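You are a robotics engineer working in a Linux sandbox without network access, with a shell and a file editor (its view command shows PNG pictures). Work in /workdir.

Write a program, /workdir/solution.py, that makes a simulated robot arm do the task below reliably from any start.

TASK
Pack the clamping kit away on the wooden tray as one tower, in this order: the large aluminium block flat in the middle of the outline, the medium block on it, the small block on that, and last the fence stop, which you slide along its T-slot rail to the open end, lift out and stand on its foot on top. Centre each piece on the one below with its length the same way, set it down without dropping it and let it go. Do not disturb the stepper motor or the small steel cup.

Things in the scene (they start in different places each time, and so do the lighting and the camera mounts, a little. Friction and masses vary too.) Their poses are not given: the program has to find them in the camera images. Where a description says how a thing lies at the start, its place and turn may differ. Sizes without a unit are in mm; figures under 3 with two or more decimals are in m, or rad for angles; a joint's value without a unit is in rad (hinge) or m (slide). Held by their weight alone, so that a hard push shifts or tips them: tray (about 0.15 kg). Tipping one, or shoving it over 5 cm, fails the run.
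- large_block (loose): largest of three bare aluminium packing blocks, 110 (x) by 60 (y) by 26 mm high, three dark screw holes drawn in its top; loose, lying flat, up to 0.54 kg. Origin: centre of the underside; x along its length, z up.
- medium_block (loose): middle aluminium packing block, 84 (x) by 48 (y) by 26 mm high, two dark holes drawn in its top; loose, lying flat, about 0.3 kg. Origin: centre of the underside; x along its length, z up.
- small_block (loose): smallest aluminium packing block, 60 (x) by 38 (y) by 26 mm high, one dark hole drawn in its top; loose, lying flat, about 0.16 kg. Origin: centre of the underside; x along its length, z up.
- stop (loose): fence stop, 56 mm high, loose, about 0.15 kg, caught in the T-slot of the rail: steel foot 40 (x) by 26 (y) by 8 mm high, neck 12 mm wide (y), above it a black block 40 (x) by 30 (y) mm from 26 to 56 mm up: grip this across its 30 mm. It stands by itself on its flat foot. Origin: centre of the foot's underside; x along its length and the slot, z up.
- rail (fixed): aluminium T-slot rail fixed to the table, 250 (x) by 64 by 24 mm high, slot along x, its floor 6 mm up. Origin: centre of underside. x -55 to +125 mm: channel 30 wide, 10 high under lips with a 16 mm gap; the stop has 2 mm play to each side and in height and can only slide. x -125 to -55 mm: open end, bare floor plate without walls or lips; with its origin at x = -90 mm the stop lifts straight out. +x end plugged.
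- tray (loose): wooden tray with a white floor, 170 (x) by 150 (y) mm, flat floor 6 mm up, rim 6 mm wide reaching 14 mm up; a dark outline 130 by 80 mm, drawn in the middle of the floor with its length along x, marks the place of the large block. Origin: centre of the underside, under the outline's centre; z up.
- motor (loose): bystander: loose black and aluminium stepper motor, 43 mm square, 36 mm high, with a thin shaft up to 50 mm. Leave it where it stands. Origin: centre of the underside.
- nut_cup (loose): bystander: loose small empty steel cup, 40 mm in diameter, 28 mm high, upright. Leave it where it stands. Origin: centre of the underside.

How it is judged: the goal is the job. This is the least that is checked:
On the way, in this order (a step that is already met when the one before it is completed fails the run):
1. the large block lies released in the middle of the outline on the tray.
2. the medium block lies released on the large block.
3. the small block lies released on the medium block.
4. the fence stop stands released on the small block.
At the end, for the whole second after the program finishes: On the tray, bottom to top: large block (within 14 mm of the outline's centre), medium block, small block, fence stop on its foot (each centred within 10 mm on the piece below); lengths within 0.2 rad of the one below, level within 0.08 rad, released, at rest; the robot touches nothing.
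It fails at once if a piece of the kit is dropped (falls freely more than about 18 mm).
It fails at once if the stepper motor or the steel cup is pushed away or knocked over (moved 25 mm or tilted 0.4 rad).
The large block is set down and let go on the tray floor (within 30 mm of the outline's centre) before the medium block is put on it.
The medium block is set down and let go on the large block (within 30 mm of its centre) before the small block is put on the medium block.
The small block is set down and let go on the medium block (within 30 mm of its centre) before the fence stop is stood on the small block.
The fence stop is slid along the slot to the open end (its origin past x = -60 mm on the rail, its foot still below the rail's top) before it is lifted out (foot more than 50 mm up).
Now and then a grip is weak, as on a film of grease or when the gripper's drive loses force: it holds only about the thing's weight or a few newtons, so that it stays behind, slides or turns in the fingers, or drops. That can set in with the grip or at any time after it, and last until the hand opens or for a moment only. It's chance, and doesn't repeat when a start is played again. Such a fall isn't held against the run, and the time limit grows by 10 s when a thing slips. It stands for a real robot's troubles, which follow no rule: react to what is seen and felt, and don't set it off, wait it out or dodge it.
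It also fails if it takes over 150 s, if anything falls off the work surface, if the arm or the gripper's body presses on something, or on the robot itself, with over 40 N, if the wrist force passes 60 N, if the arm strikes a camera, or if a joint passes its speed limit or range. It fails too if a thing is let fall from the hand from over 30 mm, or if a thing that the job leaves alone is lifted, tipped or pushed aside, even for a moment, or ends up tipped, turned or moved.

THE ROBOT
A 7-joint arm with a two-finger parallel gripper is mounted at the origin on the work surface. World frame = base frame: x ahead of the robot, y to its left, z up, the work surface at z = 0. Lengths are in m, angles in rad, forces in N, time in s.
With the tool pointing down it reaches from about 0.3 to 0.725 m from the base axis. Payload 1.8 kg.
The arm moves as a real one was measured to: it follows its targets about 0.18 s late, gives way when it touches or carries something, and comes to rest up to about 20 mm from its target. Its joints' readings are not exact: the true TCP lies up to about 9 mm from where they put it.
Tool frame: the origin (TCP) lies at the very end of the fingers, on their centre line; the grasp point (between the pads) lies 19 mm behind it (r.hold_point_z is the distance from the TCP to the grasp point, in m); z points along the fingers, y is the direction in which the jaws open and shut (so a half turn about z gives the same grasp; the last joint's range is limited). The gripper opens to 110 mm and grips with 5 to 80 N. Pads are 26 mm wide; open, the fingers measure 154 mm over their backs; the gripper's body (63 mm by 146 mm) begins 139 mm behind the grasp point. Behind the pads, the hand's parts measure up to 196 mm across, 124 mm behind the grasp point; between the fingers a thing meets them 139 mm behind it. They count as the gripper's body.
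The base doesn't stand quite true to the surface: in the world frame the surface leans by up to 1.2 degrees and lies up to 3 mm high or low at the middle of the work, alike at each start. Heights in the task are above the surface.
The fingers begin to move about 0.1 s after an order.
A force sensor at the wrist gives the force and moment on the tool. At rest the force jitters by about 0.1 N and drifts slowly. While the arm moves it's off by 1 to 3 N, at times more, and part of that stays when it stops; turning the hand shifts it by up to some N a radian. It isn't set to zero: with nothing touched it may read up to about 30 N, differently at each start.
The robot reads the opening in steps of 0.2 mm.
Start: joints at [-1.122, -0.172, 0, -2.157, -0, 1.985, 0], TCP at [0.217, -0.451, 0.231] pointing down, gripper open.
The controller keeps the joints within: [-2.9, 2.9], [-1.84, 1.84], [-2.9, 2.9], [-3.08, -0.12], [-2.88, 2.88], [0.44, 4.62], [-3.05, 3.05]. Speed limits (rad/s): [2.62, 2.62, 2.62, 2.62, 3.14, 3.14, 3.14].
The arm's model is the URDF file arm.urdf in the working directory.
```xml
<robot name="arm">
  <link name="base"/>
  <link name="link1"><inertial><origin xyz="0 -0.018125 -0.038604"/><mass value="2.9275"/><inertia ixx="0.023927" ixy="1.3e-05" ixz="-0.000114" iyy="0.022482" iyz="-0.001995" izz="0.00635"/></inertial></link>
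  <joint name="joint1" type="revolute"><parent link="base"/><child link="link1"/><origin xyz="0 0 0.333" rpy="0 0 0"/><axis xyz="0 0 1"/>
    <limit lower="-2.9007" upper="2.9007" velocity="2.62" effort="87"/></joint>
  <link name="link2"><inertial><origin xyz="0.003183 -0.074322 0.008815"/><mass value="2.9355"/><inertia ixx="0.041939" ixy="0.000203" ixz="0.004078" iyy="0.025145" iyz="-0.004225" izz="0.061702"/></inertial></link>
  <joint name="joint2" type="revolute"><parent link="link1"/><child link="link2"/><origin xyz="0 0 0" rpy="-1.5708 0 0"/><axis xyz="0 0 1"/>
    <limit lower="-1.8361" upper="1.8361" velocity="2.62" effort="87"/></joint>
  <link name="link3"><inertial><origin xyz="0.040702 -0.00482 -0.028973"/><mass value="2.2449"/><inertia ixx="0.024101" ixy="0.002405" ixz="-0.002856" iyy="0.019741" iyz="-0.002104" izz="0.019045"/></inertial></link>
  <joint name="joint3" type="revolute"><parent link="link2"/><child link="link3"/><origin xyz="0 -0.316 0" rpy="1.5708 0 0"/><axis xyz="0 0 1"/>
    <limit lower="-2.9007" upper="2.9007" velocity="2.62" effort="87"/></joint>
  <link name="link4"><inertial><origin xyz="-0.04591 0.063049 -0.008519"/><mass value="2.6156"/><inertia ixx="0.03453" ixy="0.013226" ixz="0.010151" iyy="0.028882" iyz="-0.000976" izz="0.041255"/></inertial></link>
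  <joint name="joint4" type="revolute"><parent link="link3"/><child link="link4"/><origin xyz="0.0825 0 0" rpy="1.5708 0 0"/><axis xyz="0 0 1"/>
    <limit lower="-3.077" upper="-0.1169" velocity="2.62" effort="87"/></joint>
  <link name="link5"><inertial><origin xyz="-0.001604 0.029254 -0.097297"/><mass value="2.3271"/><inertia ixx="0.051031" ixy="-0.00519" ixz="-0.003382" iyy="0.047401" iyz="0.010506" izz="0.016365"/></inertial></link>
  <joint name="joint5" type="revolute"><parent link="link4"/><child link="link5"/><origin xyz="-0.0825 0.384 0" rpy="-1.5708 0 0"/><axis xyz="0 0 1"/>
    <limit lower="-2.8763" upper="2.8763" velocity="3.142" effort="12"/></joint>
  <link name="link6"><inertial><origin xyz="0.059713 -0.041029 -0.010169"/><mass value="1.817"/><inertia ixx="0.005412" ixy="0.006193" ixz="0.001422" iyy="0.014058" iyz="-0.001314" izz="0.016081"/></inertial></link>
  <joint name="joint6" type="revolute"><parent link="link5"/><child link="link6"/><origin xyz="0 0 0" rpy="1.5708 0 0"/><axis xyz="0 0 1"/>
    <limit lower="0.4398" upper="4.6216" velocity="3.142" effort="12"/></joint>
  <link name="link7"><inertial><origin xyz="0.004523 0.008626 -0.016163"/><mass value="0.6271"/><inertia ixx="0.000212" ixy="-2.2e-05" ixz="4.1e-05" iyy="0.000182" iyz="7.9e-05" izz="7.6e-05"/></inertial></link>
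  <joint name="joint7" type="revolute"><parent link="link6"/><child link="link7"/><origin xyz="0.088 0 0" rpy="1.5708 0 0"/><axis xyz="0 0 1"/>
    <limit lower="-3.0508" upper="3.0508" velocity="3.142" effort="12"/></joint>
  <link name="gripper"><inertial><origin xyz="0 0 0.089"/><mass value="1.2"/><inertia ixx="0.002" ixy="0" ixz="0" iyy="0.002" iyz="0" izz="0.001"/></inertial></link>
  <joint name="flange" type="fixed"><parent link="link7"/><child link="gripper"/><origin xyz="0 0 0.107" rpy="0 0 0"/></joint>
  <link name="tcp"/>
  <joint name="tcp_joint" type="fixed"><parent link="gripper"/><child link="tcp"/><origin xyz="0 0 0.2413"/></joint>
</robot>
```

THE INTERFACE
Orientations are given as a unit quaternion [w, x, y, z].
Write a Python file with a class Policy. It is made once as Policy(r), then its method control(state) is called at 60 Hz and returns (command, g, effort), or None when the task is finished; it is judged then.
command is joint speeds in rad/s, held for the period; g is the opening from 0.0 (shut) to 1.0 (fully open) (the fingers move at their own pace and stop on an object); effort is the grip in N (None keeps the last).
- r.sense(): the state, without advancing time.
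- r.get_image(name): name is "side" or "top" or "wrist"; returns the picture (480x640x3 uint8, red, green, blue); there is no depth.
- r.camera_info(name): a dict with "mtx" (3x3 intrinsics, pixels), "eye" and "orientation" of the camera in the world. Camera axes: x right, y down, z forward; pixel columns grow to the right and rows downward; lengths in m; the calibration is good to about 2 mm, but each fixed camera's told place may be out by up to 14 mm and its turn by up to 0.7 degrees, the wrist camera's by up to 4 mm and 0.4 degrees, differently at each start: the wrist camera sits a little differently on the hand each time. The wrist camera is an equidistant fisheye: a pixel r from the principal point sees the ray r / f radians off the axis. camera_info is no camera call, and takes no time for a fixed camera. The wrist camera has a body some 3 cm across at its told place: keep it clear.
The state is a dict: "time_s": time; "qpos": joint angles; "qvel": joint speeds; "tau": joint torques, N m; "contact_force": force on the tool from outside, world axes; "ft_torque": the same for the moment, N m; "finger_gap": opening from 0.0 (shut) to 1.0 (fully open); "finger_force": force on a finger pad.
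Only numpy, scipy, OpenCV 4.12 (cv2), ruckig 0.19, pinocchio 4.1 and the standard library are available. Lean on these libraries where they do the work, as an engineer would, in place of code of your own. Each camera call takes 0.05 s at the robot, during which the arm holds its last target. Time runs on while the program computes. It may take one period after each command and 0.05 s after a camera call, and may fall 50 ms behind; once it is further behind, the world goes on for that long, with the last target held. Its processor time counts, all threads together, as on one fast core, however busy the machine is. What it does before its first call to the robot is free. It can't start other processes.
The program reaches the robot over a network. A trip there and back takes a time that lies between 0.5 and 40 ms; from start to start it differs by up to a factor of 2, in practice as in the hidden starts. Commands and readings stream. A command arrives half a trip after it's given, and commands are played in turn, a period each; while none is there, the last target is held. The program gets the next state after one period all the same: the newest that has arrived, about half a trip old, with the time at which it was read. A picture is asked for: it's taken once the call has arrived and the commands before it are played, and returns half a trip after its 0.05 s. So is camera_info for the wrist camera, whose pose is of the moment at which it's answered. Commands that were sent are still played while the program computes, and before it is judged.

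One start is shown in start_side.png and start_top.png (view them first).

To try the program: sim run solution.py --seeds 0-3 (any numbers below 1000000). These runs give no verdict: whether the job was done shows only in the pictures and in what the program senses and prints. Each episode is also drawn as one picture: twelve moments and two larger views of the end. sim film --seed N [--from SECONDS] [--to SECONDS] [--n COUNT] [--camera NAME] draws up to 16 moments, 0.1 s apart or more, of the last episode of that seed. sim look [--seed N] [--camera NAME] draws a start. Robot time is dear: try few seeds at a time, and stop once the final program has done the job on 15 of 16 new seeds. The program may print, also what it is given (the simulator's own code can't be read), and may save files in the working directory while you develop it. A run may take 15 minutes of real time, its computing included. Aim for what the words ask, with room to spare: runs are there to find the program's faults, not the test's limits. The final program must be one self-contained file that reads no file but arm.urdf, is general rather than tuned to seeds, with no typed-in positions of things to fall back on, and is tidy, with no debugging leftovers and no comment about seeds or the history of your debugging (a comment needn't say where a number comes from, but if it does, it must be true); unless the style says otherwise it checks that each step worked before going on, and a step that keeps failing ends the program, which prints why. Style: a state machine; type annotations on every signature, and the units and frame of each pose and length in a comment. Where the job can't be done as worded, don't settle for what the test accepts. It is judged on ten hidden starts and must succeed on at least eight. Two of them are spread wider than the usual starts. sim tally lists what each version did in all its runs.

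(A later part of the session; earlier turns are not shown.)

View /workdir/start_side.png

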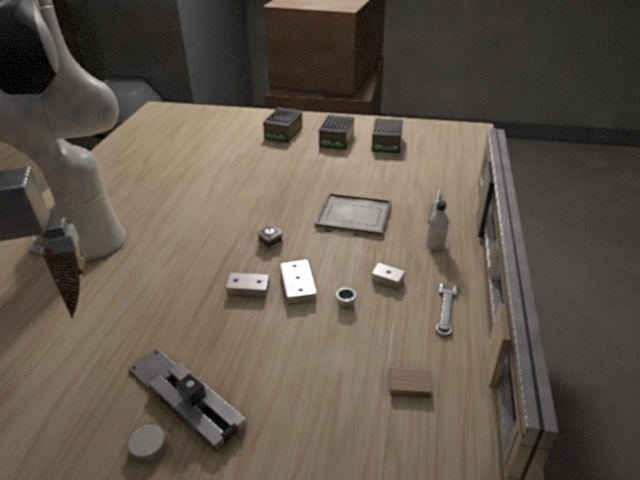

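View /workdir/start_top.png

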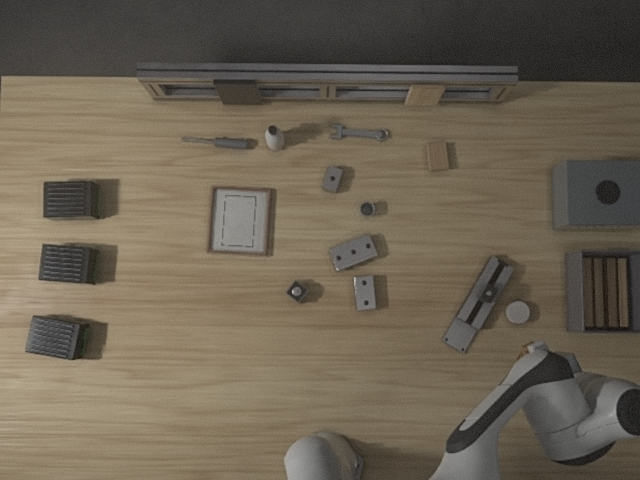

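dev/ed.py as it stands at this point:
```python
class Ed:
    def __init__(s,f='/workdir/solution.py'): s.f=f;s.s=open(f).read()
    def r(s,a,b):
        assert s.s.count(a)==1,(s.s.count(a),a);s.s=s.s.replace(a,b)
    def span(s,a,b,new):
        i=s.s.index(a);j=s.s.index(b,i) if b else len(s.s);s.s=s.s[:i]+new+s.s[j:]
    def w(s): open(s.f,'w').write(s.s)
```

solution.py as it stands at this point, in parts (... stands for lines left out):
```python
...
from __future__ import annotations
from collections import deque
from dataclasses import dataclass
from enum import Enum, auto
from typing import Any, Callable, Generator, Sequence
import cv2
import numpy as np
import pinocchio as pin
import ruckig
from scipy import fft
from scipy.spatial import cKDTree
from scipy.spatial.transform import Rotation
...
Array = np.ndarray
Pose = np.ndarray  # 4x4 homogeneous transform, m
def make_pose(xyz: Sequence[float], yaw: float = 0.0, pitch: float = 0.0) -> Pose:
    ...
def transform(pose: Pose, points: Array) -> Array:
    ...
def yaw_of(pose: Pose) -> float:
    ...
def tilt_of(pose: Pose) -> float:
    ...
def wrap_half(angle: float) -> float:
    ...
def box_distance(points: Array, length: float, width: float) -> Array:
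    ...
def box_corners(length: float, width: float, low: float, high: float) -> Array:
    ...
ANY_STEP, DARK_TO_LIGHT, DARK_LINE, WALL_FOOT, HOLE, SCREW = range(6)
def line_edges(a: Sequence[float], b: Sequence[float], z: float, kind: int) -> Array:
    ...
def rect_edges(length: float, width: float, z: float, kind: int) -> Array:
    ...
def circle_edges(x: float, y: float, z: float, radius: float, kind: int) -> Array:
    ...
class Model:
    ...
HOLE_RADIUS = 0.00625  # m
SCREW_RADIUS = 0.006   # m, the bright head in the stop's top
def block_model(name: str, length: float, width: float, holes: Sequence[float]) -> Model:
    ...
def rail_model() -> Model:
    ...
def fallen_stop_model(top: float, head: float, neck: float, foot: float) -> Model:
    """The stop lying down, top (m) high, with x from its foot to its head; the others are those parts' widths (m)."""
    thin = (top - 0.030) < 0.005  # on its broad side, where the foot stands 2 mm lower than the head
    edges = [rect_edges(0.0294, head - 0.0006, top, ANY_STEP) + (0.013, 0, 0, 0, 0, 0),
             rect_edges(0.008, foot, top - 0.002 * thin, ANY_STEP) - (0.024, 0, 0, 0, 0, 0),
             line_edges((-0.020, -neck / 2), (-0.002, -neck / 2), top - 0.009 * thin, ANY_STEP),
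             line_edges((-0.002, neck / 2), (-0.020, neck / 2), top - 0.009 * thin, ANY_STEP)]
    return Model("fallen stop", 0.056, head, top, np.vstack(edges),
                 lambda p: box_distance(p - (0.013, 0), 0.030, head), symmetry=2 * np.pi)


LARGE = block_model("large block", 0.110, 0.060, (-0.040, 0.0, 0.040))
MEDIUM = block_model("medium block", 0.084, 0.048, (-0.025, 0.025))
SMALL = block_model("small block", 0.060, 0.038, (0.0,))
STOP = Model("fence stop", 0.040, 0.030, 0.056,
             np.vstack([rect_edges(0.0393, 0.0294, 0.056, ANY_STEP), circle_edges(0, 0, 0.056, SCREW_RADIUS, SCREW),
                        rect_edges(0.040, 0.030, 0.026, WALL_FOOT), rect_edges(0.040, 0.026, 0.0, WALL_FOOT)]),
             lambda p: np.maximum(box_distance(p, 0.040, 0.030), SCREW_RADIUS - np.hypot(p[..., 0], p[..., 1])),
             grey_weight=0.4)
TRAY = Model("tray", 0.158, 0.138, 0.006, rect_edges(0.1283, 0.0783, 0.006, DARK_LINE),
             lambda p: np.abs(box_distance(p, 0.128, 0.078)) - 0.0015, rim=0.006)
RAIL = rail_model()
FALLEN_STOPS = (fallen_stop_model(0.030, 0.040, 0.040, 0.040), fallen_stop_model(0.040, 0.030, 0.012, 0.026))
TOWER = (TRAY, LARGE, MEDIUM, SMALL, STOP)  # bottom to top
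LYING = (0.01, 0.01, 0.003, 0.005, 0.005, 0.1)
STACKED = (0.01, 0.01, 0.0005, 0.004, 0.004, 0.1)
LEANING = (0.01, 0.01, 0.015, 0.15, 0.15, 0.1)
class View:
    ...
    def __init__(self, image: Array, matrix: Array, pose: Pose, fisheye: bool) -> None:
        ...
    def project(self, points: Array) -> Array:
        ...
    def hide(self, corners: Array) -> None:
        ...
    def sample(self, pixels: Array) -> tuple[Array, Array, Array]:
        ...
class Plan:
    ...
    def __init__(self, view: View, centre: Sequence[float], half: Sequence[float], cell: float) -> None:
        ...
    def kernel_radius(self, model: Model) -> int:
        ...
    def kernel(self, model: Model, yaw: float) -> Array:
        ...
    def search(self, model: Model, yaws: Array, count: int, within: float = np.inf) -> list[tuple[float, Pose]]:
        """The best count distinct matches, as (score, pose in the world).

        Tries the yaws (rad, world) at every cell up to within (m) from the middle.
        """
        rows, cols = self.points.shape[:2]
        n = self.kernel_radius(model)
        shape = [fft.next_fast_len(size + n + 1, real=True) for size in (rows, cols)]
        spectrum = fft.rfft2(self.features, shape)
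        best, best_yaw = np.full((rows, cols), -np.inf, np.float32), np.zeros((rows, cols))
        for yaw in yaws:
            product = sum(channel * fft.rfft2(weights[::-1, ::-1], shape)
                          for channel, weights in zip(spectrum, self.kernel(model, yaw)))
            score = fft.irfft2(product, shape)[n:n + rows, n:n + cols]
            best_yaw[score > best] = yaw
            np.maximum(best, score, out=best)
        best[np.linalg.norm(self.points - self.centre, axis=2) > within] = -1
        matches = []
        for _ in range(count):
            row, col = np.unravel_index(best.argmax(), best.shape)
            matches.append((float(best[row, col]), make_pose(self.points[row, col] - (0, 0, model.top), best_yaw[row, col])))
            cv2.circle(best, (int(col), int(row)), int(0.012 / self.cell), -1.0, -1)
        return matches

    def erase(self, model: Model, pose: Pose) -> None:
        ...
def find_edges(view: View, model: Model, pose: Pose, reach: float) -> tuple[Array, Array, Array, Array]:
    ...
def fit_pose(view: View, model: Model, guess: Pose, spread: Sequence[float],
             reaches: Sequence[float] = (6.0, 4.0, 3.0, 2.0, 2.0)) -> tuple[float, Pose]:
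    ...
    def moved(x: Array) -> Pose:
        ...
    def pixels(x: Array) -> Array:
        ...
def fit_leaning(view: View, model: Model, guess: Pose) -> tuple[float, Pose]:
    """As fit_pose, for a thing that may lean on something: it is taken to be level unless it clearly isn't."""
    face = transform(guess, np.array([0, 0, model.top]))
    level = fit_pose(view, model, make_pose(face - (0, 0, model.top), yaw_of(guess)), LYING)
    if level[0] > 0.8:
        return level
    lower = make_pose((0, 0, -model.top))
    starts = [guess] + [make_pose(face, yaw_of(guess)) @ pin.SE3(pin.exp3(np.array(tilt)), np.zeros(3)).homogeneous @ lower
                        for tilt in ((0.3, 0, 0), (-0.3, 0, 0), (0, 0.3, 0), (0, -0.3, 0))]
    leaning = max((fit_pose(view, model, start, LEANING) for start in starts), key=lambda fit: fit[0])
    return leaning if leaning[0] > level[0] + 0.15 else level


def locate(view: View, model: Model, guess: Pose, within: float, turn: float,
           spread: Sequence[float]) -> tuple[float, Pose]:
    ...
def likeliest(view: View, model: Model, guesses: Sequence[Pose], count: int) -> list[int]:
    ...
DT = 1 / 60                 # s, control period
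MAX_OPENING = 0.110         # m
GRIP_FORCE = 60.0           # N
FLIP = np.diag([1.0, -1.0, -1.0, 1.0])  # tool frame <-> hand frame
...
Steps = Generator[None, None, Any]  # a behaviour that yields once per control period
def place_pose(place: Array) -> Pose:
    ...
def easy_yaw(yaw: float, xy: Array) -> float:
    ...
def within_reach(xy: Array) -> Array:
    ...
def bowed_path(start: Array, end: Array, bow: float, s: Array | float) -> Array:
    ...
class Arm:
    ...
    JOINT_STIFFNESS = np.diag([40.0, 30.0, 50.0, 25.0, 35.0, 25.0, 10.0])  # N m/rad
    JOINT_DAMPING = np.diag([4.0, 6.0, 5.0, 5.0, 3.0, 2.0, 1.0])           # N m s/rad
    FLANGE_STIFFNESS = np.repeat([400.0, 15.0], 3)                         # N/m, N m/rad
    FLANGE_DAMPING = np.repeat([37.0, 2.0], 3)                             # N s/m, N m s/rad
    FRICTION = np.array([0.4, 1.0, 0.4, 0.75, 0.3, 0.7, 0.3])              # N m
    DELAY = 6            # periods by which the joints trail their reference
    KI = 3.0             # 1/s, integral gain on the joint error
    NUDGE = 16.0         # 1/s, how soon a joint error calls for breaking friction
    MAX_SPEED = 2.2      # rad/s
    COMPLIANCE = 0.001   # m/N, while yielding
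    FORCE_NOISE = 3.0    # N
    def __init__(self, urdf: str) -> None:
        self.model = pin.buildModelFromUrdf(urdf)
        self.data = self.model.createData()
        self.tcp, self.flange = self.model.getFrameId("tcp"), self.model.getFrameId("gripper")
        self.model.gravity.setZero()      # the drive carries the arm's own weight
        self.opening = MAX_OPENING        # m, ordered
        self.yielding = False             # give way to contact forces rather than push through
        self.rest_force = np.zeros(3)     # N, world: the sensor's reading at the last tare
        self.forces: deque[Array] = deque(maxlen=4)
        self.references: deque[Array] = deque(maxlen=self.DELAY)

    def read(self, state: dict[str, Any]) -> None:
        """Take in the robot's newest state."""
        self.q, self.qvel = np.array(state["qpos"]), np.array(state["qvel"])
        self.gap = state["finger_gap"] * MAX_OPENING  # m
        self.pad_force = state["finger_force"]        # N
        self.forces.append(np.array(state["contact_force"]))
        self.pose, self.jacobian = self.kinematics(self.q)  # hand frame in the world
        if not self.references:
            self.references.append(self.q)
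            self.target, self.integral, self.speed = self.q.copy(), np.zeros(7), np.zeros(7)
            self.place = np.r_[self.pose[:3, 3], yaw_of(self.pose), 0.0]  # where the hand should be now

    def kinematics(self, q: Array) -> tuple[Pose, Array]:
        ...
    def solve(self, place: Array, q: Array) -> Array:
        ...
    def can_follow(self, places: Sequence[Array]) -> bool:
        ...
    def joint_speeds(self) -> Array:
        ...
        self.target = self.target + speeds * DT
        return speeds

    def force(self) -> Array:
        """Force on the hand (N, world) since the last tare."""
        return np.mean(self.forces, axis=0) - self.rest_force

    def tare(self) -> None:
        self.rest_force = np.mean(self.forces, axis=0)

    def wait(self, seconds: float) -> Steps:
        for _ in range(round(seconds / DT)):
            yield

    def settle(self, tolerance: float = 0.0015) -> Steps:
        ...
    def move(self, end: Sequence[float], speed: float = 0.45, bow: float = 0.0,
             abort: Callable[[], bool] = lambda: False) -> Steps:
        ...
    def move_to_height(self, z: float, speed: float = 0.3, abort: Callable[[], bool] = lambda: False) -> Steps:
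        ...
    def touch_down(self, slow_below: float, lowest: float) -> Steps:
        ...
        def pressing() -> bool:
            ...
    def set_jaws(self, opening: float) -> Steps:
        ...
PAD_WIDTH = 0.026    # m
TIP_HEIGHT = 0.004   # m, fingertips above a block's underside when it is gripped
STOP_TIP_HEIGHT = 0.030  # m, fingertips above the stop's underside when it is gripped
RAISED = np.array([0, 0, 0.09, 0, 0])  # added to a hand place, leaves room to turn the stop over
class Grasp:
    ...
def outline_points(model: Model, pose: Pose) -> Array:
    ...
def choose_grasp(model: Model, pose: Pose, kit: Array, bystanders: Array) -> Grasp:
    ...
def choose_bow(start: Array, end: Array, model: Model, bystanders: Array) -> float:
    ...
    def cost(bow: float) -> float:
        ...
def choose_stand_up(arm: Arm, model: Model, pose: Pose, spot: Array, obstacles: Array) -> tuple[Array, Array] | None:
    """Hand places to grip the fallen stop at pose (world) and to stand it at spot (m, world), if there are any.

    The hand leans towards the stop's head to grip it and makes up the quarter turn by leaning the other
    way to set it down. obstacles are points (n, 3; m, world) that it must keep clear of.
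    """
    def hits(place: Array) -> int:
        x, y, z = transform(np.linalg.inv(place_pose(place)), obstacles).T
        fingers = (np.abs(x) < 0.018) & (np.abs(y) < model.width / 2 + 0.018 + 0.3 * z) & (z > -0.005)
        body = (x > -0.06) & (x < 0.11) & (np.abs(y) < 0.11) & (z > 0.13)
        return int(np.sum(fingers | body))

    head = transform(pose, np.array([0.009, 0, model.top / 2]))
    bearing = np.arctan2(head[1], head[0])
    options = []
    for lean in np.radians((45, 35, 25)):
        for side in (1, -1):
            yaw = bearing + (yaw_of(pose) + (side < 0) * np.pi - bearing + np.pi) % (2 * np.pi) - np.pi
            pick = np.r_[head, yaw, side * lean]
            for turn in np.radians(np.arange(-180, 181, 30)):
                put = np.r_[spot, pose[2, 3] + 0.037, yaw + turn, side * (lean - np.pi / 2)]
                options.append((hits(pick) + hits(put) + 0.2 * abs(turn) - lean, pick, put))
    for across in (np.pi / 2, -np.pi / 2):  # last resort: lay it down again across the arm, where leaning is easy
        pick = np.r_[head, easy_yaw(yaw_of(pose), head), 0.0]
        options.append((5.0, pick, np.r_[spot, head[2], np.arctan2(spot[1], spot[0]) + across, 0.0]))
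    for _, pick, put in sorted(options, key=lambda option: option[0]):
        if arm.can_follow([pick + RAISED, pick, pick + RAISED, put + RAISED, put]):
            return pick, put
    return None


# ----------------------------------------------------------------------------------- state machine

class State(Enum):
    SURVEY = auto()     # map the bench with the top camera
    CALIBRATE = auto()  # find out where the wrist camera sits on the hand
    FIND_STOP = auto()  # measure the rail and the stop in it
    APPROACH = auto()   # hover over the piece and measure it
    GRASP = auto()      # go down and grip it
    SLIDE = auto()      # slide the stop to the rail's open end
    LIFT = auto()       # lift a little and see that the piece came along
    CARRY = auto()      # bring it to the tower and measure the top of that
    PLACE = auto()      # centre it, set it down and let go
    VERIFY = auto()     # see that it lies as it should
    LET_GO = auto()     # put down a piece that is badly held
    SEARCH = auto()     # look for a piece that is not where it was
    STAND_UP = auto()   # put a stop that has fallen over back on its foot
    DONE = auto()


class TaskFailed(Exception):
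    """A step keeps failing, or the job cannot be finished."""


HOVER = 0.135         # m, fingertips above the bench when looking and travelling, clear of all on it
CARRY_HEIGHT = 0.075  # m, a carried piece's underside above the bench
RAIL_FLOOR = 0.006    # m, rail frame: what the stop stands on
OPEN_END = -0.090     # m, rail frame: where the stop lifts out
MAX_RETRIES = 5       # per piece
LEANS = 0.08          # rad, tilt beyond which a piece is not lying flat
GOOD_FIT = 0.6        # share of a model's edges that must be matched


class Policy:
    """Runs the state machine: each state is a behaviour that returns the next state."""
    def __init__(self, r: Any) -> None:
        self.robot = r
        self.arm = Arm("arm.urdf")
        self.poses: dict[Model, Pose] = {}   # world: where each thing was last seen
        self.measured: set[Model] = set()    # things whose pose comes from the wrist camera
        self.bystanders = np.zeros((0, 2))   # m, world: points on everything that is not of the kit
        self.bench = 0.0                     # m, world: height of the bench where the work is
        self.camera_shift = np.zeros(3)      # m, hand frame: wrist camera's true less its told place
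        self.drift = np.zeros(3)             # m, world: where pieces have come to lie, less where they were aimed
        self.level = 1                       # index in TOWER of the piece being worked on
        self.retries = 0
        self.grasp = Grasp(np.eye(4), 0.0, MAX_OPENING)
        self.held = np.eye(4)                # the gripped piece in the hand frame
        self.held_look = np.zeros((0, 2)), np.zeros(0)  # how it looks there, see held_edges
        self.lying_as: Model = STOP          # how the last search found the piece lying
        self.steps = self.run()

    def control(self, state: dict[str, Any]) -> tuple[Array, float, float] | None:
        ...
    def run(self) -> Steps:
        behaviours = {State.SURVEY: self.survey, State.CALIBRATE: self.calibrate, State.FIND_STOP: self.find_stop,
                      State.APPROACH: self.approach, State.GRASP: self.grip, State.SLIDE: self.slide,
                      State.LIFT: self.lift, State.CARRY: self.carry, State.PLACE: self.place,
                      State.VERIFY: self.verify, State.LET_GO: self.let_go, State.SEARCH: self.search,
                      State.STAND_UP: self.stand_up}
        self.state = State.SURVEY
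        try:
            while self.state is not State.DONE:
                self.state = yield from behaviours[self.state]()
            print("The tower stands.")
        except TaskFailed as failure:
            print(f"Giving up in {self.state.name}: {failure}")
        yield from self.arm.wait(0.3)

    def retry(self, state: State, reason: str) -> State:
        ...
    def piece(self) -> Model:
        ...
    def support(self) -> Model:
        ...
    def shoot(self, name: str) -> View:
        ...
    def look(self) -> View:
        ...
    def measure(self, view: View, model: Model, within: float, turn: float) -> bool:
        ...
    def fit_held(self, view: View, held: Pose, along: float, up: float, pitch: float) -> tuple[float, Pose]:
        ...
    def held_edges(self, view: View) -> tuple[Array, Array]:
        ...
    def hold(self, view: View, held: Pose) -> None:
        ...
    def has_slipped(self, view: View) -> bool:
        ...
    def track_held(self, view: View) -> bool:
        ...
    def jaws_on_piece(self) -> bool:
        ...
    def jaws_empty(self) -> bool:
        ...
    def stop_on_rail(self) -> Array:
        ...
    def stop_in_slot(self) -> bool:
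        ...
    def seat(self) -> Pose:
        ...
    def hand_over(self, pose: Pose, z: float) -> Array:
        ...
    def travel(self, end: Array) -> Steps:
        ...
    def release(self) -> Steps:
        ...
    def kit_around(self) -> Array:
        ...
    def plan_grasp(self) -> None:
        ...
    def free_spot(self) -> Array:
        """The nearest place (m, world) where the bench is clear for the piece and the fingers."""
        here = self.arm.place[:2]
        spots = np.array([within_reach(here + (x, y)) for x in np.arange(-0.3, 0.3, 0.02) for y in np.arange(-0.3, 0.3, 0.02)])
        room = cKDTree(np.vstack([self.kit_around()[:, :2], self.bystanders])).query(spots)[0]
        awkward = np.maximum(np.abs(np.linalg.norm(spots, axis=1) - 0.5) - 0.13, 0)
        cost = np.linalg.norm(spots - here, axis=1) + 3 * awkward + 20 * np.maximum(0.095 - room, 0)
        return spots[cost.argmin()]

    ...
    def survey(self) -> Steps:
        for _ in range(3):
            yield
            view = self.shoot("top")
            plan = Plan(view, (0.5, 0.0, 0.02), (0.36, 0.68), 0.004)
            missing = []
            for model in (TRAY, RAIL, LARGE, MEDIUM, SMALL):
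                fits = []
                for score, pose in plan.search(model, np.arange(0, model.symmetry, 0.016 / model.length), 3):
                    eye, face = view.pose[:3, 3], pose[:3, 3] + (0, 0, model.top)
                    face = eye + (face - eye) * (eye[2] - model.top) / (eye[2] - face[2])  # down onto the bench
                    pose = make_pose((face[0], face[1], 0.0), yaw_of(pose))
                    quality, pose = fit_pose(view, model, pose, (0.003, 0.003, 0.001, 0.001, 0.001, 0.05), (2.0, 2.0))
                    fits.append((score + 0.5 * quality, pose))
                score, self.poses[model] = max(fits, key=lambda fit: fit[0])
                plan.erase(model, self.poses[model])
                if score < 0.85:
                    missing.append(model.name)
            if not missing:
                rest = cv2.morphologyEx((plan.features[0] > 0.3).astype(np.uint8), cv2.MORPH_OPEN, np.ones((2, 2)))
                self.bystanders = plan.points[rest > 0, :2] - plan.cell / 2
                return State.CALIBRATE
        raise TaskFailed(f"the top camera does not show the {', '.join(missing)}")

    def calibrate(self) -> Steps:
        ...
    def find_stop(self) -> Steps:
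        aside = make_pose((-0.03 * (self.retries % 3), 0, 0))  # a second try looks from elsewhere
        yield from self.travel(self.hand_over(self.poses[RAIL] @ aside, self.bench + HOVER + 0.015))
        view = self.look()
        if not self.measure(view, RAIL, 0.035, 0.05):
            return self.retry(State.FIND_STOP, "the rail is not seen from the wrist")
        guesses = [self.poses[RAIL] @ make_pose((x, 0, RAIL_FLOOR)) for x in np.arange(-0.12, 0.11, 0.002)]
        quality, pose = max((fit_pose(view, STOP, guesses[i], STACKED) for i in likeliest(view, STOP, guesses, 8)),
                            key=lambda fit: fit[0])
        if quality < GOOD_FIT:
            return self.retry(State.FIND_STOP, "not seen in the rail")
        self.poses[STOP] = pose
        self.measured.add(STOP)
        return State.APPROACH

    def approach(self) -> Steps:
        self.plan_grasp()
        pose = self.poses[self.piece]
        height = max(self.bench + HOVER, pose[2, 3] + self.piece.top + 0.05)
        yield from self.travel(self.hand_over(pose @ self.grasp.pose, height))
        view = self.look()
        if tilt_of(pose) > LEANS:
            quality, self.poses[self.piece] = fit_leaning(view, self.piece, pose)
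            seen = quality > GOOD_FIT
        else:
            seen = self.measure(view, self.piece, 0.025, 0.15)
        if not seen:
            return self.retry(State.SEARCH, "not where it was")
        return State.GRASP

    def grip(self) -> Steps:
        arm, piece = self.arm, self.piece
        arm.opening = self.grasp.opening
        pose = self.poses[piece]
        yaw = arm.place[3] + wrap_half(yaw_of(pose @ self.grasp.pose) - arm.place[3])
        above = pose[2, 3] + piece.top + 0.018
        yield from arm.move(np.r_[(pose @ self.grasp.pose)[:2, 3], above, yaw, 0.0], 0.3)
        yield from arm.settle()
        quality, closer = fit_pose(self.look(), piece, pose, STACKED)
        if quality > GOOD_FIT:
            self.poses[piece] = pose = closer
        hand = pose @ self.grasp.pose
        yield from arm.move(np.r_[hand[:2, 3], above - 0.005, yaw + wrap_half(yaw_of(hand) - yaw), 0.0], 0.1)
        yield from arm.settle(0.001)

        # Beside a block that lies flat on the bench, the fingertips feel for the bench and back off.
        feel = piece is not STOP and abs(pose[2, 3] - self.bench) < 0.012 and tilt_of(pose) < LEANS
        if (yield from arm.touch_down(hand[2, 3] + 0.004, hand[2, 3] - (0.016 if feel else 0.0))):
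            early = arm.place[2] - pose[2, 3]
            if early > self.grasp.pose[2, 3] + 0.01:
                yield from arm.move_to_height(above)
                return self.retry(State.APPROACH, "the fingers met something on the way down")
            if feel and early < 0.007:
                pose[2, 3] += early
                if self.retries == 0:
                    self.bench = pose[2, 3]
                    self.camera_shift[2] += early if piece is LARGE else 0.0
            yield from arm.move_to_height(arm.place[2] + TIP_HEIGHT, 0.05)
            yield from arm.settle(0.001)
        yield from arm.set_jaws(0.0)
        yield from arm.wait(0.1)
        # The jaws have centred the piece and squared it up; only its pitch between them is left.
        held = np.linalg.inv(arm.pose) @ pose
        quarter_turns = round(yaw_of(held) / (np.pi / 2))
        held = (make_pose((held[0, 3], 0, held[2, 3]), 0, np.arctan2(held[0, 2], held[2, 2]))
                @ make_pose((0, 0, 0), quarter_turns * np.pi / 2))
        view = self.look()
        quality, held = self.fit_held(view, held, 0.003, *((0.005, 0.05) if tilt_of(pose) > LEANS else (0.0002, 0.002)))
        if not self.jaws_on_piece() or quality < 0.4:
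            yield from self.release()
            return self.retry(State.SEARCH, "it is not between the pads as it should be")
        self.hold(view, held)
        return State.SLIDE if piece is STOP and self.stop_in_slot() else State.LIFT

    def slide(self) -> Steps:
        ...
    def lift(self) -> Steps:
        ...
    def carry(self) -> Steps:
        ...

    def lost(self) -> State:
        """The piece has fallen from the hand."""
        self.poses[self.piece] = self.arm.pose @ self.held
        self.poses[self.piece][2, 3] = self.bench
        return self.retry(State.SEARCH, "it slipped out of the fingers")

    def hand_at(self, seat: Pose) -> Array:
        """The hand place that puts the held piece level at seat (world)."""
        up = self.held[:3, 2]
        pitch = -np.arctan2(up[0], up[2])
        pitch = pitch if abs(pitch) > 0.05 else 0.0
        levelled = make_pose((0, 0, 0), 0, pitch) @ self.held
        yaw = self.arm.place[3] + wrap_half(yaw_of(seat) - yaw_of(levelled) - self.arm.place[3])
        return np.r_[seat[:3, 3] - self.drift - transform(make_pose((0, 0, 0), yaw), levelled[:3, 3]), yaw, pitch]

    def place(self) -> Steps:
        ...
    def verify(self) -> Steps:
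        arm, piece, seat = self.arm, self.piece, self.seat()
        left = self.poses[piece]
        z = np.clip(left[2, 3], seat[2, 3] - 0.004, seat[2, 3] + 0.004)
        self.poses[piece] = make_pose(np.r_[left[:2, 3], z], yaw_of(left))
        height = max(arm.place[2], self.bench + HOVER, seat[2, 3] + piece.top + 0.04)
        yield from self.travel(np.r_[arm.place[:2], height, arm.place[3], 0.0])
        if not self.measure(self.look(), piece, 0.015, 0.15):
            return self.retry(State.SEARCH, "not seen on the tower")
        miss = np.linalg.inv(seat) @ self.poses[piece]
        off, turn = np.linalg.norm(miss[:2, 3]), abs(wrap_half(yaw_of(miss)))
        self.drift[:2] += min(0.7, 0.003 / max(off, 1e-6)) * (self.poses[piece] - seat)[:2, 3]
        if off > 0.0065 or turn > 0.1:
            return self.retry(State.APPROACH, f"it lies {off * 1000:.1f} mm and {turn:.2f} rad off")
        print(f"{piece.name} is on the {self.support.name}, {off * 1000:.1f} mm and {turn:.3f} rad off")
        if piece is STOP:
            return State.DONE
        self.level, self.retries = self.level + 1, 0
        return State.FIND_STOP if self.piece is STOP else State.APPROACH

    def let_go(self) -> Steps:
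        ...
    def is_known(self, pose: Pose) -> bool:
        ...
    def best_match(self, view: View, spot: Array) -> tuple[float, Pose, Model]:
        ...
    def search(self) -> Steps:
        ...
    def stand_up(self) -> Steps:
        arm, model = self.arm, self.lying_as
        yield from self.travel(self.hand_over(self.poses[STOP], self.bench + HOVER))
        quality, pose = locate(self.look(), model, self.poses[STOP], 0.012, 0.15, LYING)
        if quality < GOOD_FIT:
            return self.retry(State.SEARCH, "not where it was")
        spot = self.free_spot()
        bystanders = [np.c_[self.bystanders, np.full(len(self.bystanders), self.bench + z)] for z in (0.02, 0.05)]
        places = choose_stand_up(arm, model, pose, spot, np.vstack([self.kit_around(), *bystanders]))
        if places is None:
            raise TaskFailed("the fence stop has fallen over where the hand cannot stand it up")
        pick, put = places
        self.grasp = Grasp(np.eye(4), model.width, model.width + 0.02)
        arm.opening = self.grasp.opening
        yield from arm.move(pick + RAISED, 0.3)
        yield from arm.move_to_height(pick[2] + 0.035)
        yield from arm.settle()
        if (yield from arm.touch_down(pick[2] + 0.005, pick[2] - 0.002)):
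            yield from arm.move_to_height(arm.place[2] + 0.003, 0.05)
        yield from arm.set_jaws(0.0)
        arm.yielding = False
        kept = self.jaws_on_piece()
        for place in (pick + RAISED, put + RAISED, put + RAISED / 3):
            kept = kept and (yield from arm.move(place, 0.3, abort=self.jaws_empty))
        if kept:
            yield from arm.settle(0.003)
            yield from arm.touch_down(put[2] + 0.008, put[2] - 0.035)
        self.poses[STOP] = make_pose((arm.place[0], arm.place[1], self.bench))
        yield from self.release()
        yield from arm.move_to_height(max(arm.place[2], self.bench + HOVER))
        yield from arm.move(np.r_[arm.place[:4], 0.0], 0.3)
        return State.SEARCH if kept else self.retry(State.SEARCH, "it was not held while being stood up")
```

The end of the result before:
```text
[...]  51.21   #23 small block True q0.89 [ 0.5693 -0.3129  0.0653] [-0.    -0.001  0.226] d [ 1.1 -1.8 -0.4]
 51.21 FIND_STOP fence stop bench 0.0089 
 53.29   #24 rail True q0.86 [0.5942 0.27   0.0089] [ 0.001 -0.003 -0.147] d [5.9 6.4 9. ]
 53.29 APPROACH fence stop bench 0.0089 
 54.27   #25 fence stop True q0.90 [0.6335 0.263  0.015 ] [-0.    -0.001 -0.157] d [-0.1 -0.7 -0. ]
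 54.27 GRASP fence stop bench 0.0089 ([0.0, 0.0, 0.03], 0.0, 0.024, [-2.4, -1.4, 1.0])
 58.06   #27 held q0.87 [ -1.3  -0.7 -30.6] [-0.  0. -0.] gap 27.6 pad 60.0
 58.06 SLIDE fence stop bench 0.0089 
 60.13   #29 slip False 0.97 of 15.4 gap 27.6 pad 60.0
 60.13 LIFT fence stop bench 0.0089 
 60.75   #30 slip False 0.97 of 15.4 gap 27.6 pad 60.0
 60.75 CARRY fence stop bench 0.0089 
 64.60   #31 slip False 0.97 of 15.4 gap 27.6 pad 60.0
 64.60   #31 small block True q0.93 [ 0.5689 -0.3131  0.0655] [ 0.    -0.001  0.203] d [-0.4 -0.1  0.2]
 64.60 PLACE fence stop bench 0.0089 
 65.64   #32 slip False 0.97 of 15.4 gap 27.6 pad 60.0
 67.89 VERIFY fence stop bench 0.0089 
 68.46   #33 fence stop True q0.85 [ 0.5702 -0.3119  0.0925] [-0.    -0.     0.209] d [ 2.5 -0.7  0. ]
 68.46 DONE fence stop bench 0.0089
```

```bash
cd /workdir; python3 - <<'E'
import sys;sys.path.insert(0,'dev')
from ed import Ed
e=Ed()
e.r("    GRASP = auto()      # go down and grip it\n","    DESCEND = auto()    # bring the open fingers down beside it\n    GRASP = auto()      # grip it and measure it in the hand\n")
e.span("        behaviours = {","        self.state = State.SURVEY","""        behaviours = {State.SURVEY: self.survey, State.CALIBRATE: self.calibrate, State.FIND_STOP: self.find_stop,
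                      State.APPROACH: self.approach, State.DESCEND: self.descend, State.GRASP: self.grip,
                      State.SLIDE: self.slide, State.LIFT: self.lift, State.CARRY: self.carry,
                      State.PLACE: self.place, State.VERIFY: self.verify, State.LET_GO: self.let_go,
                      State.SEARCH: self.search, State.STAND_UP: self.stand_up}
""")
e.r("        self.state = State.SURVEY\n        try:","        try:")
e.r("        self.steps = self.run()","        self.state = State.SURVEY\n        self.steps = self.run()")
e.r("        return State.GRASP\n\n    def grip(self)","        return State.DESCEND\n\n    def descend(self)")
e.r("""            yield from arm.settle(0.001)
        yield from arm.set_jaws(0.0)
        yield from arm.wait(0.1)
""","""            yield from arm.settle(0.001)
        return State.GRASP

    def grip(self) -> Steps:
        arm, pose = self.arm, self.poses[self.piece]
        yield from arm.set_jaws(0.0)
        yield from arm.wait(0.1)
""")
e.r("State.SLIDE if piece is STOP and","State.SLIDE if self.piece is STOP and")
e.r("""        quality, held = self.fit_held(view, held, 0.003, *((0.005, 0.05) if tilt_of(pose) > LEANS else (0.0002, 0.002)))
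""","""        up, pitch = (0.005, 0.05) if tilt_of(pose) > LEANS else (0.0002, 0.002)  # m, rad: how uncertain these are
        quality, held = self.fit_held(view, held, 0.003, up, pitch)
""")
e.r("""        if quality < GOOD_FIT:
            return self.retry(State.FIND_STOP, "not seen in the rail")""","""        if quality < 0.7:
            return self.retry(State.SEARCH if STOP in self.poses else State.FIND_STOP, "not seen in the rail")""")
e.r("""        spots = np.array([within_reach(here + (x, y)) for x in np.arange(-0.3, 0.3, 0.02) for y in np.arange(-0.3, 0.3, 0.02)])
""","""        offsets = np.arange(-0.3, 0.3, 0.02)
        spots = np.array([within_reach(here + (x, y)) for x in offsets for y in offsets])
""")
e.r("plan = Plan(view, (0.5, 0.0, 0.02), (0.36, 0.68), 0.004)","plan = Plan(view, WORKSPACE_MIDDLE, WORKSPACE_HALF, 0.004)")
e.r("HOVER = 0.135 ","WORKSPACE_MIDDLE = (0.5, 0.0, 0.02)  # m, world: middle of the area that is surveyed, at about the kit's height\nWORKSPACE_HALF = (0.36, 0.68)        # m, its half extents in x and y\nHOVER = 0.135 ")
e.r("            early = arm.place[2] - pose[2, 3]\n","            early = arm.place[2] - pose[2, 3]  # m, how far above the piece's underside they touched\n")
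e.r("        above = pose[2, 3] + piece.top + 0.018\n","        above = pose[2, 3] + piece.top + 0.018  # m, world\n")
e.r("""    def hand_at(self, seat: Pose)""","""    def hand_at(self, seat: Pose)""")
e.r("""    lower = make_pose((0, 0, -model.top))
    starts = [guess] + [make_pose(face, yaw_of(guess)) @ pin.SE3(pin.exp3(np.array(tilt)), np.zeros(3)).homogeneous @ lower
                        for tilt in ((0.3, 0, 0), (-0.3, 0, 0), (0, 0.3, 0), (0, -0.3, 0))]
""","""    tilts = [make_pose((0, 0, 0), way, 0.3) @ make_pose((0, 0, -model.top), -way) for way in np.arange(4) * np.pi / 2]
    starts = [guess] + [make_pose(face, yaw_of(guess)) @ tilt for tilt in tilts]
""")
e.r("""            matches.append((float(best[row, col]), make_pose(self.points[row, col] - (0, 0, model.top), best_yaw[row, col])))
""","""            pose = make_pose(self.points[row, col] - (0, 0, model.top), best_yaw[row, col])
            matches.append((float(best[row, col]), pose))
""")
e.r("""        self.references: deque[Array] = deque(maxlen=self.DELAY)
""","""        self.references: deque[Array] = deque(maxlen=self.DELAY)  # rad, the latest joint references
        self.speed = np.zeros(7)          # rad/s, of the reference
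        self.integral = np.zeros(7)       # N m
""")
e.r("            self.target, self.integral, self.speed = self.q.copy(), np.zeros(7), np.zeros(7)\n","            self.target = self.q.copy()  # rad, the drive's target: the sum of all commands\n")
e.r("    def tare(self) -> None:\n",'    def tare(self) -> None:\n        """Take the present force reading as zero."""\n')
e.r("    thin = (top - 0.030) < 0.005  #","    thin = top < head  #")
e.r("""        if off > 0.0065 or turn > 0.1:""","""        if off > MAX_OFFSET or turn > MAX_TURN:""")
e.r("MAX_RETRIES = 5 ","MAX_OFFSET = 0.0065   # m, a piece further than this from its support's middle is placed again\nMAX_TURN = 0.1        # rad, and so is one turned further than this\nMAX_RETRIES = 5 ")
e.w()
E
awk 'length>120{print FNR": "length}' solution.py; sed -n '1,/# -* arm$/p' solution.py | sed -n '75,175p'; python3 - <<'E'
import ast
t=ast.parse(open('/workdir/solution.py').read())
for n in ast.walk(t):
    if isinstance(n,ast.FunctionDef) and (n.returns is None or any(a.annotation is None and a.arg!='self' for a in n.args.args)): print('unannotated',n.name)
E
sim run solution.py --seeds 1000-1007 | grep -v drawn
```

```text
def line_edges(a: Sequence[float], b: Sequence[float], z: float, kind: int) -> Array:
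    """Edge samples (x, y, z, normal x, normal y, kind) from a to b (m), normals to the right."""
    a, b = np.array(a), np.array(b)
    length = np.linalg.norm(b - a)
    along = np.linspace(0.003, length - 0.003, max(2, int(length / 0.003)))
    ux, uy = (b - a) / length
    return np.array([(a[0] + s * ux, a[1] + s * uy, z, uy, -ux, kind) for s in along])


def rect_edges(length: float, width: float, z: float, kind: int) -> Array:
    """Edge samples of a centred length x width rectangle at height z (m), normals outward."""
    c = np.array([(1, -1), (1, 1), (-1, 1), (-1, -1)]) * (length / 2, width / 2)
    return np.vstack([line_edges(c[i - 1], c[i], z, kind) for i in range(4)])


def circle_edges(x: float, y: float, z: float, radius: float, kind: int) -> Array:
    """Edge samples of a level circle about (x, y, z) (m), normals outward."""
    turns = np.linspace(0, 2 * np.pi, int(radius / 0.0003), endpoint=False)
    return np.array([(x + radius * np.cos(t), y + radius * np.sin(t), z, np.cos(t), np.sin(t), kind) for t in turns])


@dataclass(frozen=True, eq=False)
class Model:
    """What a thing looks like from above. Lengths in m, in the thing's own frame."""
    name: str
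    length: float
    width: float
    top: float                       # height of the face that is searched for
    edges: Array                     # samples as made by line_edges
    marks: Callable[[Array], Array]  # signed distance from points (..., 2) to the dark marks
    rim: float = 0.0                 # width of a wooden border around the grey face
    grey_weight: float = 1.0         # how much it counts that it stands out grey from wood
    symmetry: float = np.pi          # turn (rad) after which it looks the same


# Sizes of marks and bevels are as measured in wrist pictures.
HOLE_RADIUS = 0.00625  # m
SCREW_RADIUS = 0.006   # m, the bright head in the stop's top


def block_model(name: str, length: float, width: float, holes: Sequence[float]) -> Model:
    """A packing block of length x width (m) with holes at the given x (m, own frame)."""
    top = 0.026
    edges = [rect_edges(length - 0.0018, width - 0.001, top, ANY_STEP),  # less the bevel
             rect_edges(length, width, 0.001, WALL_FOOT)]
    edges += [circle_edges(x, 0, top, HOLE_RADIUS, HOLE) for x in holes]
    return Model(name, length, width, top, np.vstack(edges),
                 lambda p: np.min([np.hypot(p[..., 0] - x, p[..., 1]) for x in holes], axis=0) - HOLE_RADIUS)


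def rail_model() -> Model:
    """The rail: lips 24 mm up from x = -55 mm on, a bare plate 6 mm up before that."""
    lips, plate, y, slot = 0.024, 0.006, 0.032, 0.008  # m
    edges = [line_edges((-0.055, -y), (0.125, -y), lips, ANY_STEP),
             line_edges((0.125, y), (-0.055, y), lips, ANY_STEP),
             line_edges((0.125, -y), (0.125, y), lips, ANY_STEP),
             line_edges((-0.055, -slot), (0.115, -slot), lips, DARK_TO_LIGHT),
             line_edges((0.115, slot), (-0.055, slot), lips, DARK_TO_LIGHT),
             line_edges((-0.125, -y), (-0.060, -y), plate, ANY_STEP),
             line_edges((-0.060, y), (-0.125, y), plate, ANY_STEP),
             line_edges((-0.125, y), (-0.125, -y), plate, ANY_STEP)]
    return Model("rail", 0.250, 0.064, lips, np.vstack(edges),
                 lambda p: box_distance(p - (0.035, 0), 0.180, 2 * slot), symmetry=2 * np.pi)


def fallen_stop_model(top: float, head: float, neck: float, foot: float) -> Model:
    """The stop lying down, top (m) high, with x from its foot to its head; the others are those parts' widths (m)."""
    thin = top < head  # on its broad side, where the foot stands 2 mm lower than the head
    edges = [rect_edges(0.0294, head - 0.0006, top, ANY_STEP) + (0.013, 0, 0, 0, 0, 0),
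             rect_edges(0.008, foot, top - 0.002 * thin, ANY_STEP) - (0.024, 0, 0, 0, 0, 0),
             line_edges((-0.020, -neck / 2), (-0.002, -neck / 2), top - 0.009 * thin, ANY_STEP),
             line_edges((-0.002, neck / 2), (-0.020, neck / 2), top - 0.009 * thin, ANY_STEP)]
    return Model("fallen stop", 0.056, head, top, np.vstack(edges),
                 lambda p: box_distance(p - (0.013, 0), 0.030, head), symmetry=2 * np.pi)


LARGE = block_model("large block", 0.110, 0.060, (-0.040, 0.0, 0.040))
MEDIUM = block_model("medium block", 0.084, 0.048, (-0.025, 0.025))
SMALL = block_model("small block", 0.060, 0.038, (0.0,))
STOP = Model("fence stop", 0.040, 0.030, 0.056,
             np.vstack([rect_edges(0.0393, 0.0294, 0.056, ANY_STEP), circle_edges(0, 0, 0.056, SCREW_RADIUS, SCREW),
                        rect_edges(0.040, 0.030, 0.026, WALL_FOOT), rect_edges(0.040, 0.026, 0.0, WALL_FOOT)]),
             lambda p: np.maximum(box_distance(p, 0.040, 0.030), SCREW_RADIUS - np.hypot(p[..., 0], p[..., 1])),
             grey_weight=0.4)
TRAY = Model("tray", 0.158, 0.138, 0.006, rect_edges(0.1283, 0.0783, 0.006, DARK_LINE),
             lambda p: np.abs(box_distance(p, 0.128, 0.078)) - 0.0015, rim=0.006)
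RAIL = rail_model()
FALLEN_STOPS = (fallen_stop_model(0.030, 0.040, 0.040, 0.040), fallen_stop_model(0.040, 0.030, 0.012, 0.026))
TOWER = (TRAY, LARGE, MEDIUM, SMALL, STOP)  # bottom to top


# ------------------------------------------------------------------------------------------ vision

# How far a guess may be out: m along and rad about the thing's own x, y and z.
LYING = (0.01, 0.01, 0.003, 0.005, 0.005, 0.1)
STACKED = (0.01, 0.01, 0.0005, 0.004, 0.004, 0.1)
LEANING = (0.01, 0.01, 0.015, 0.15, 0.15, 0.1)


class View:
    """One picture with its camera's pose (world frame), as brightness and as not-wood-ness."""
seed 1000: ran (68.78 s, 2.39 s of it while the program computed)
  peaks (forces smoothed over 0.04 s; joint_speed as a share of its limit): {'wrist_N': 6.49, 'joint_speed': 0.48}
  printed:
    large block is on the tray, 3.8 mm and 0.003 rad off
    medium block is on the large block, 1.3 mm and 0.005 rad off
    small block is on the medium block, 0.9 mm and 0.000 rad off
    fence stop is on the small block, 0.8 mm and 0.002 rad off
    The tower stands.
seed 1001: ran (67.25 s, 2.01 s of it while the program computed)
  peaks (forces smoothed over 0.04 s; joint_speed as a share of its limit): {'wrist_N': 7.12, 'joint_speed': 0.48}
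  printed:
    large block is on the tray, 3.6 mm and 0.004 rad off
    medium block is on the large block, 0.8 mm and 0.001 rad off
    small block is on the medium block, 0.5 mm and 0.004 rad off
    fence stop is on the small block, 1.1 mm and 0.005 rad off
    The tower stands.
seed 1002: ran (66.62 s, 1.68 s of it while the program computed)
  peaks (forces smoothed over 0.04 s; joint_speed as a share of its limit): {'wrist_N': 8.24, 'joint_speed': 0.49}
  printed:
    large block is on the tray, 2.1 mm and 0.002 rad off
    medium block is on the large block, 0.9 mm and 0.007 rad off
    small block is on the medium block, 0.3 mm and 0.018 rad off
    fence stop is on the small block, 1.5 mm and 0.018 rad off
    The tower stands.
seed 1003: ran (76.95 s, 2.69 s of it while the program computed)
  peaks (forces smoothed over 0.04 s; joint_speed as a share of its limit): {'wrist_N': 7.39, 'joint_speed': 0.48}
  printed:
    large block is on the tray, 2.1 mm and 0.005 rad off
    medium block is on the large block, 2.7 mm and 0.008 rad off
    small block is on the medium block, 0.7 mm and 0.012 rad off
    fence stop: the grip has lost its force; going on with LET_GO
    fence stop is on the small block, 4.7 mm and 0.021 rad off
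    The tower stands.
seed 1004: ran (69.99 s, 1.96 s of it while the program computed)
  peaks (forces smoothed over 0.04 s; joint_speed as a share of its limit): {'wrist_N': 6.46, 'joint_speed': 0.49}
  printed:
    large block is on the tray, 2.9 mm and 0.005 rad off
    medium block is on the large block, 1.2 mm and 0.004 rad off
    small block is on the medium block, 0.3 mm and 0.028 rad off
    fence stop is on the small block, 2.3 mm and 0.013 rad off
    The tower stands.
seed 1005: ran (68.64 s, 1.85 s of it while the program computed)
  peaks (forces smoothed over 0.04 s; joint_speed as a share of its limit): {'wrist_N': 8.15, 'joint_speed': 0.49}
  printed:
    large block is on the tray, 2.5 mm and 0.002 rad off
    medium block is on the large block, 1.6 mm and 0.010 rad off
    small block is on the medium block, 0.5 mm and 0.012 rad off
    fence stop is on the small block, 0.4 mm and 0.019 rad off
    The tower stands.
seed 1006: ran (65.95 s, 1.81 s of it while the program computed)
  peaks (forces smoothed over 0.04 s; joint_speed as a share of its limit): {'wrist_N': 7.82, 'joint_speed': 0.7}
  printed:
    large block is on the tray, 3.7 mm and 0.005 rad off
    medium block is on the large block, 1.4 mm and 0.003 rad off
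    small block is on the medium block, 0.8 mm and 0.019 rad off
    fence stop is on the small block, 0.5 mm and 0.009 rad off
    The tower stands.
seed 1007: ran (81.99 s, 2.07 s of it while the program computed)
  peaks (forces smoothed over 0.04 s; joint_speed as a share of its limit): {'wrist_N': 7.12, 'joint_speed': 0.69}
  printed:
    large block is on the tray, 3.6 mm and 0.001 rad off
    medium block: it did not come up with the hand; going on with LET_GO
    medium block is on the large block, 0.9 mm and 0.002 rad off
    small block is on the medium block, 0.6 mm and 0.019 rad off
    fence stop is on the small block, 1.0 mm and 0.006 rad off
    The tower stands.
8 run
```

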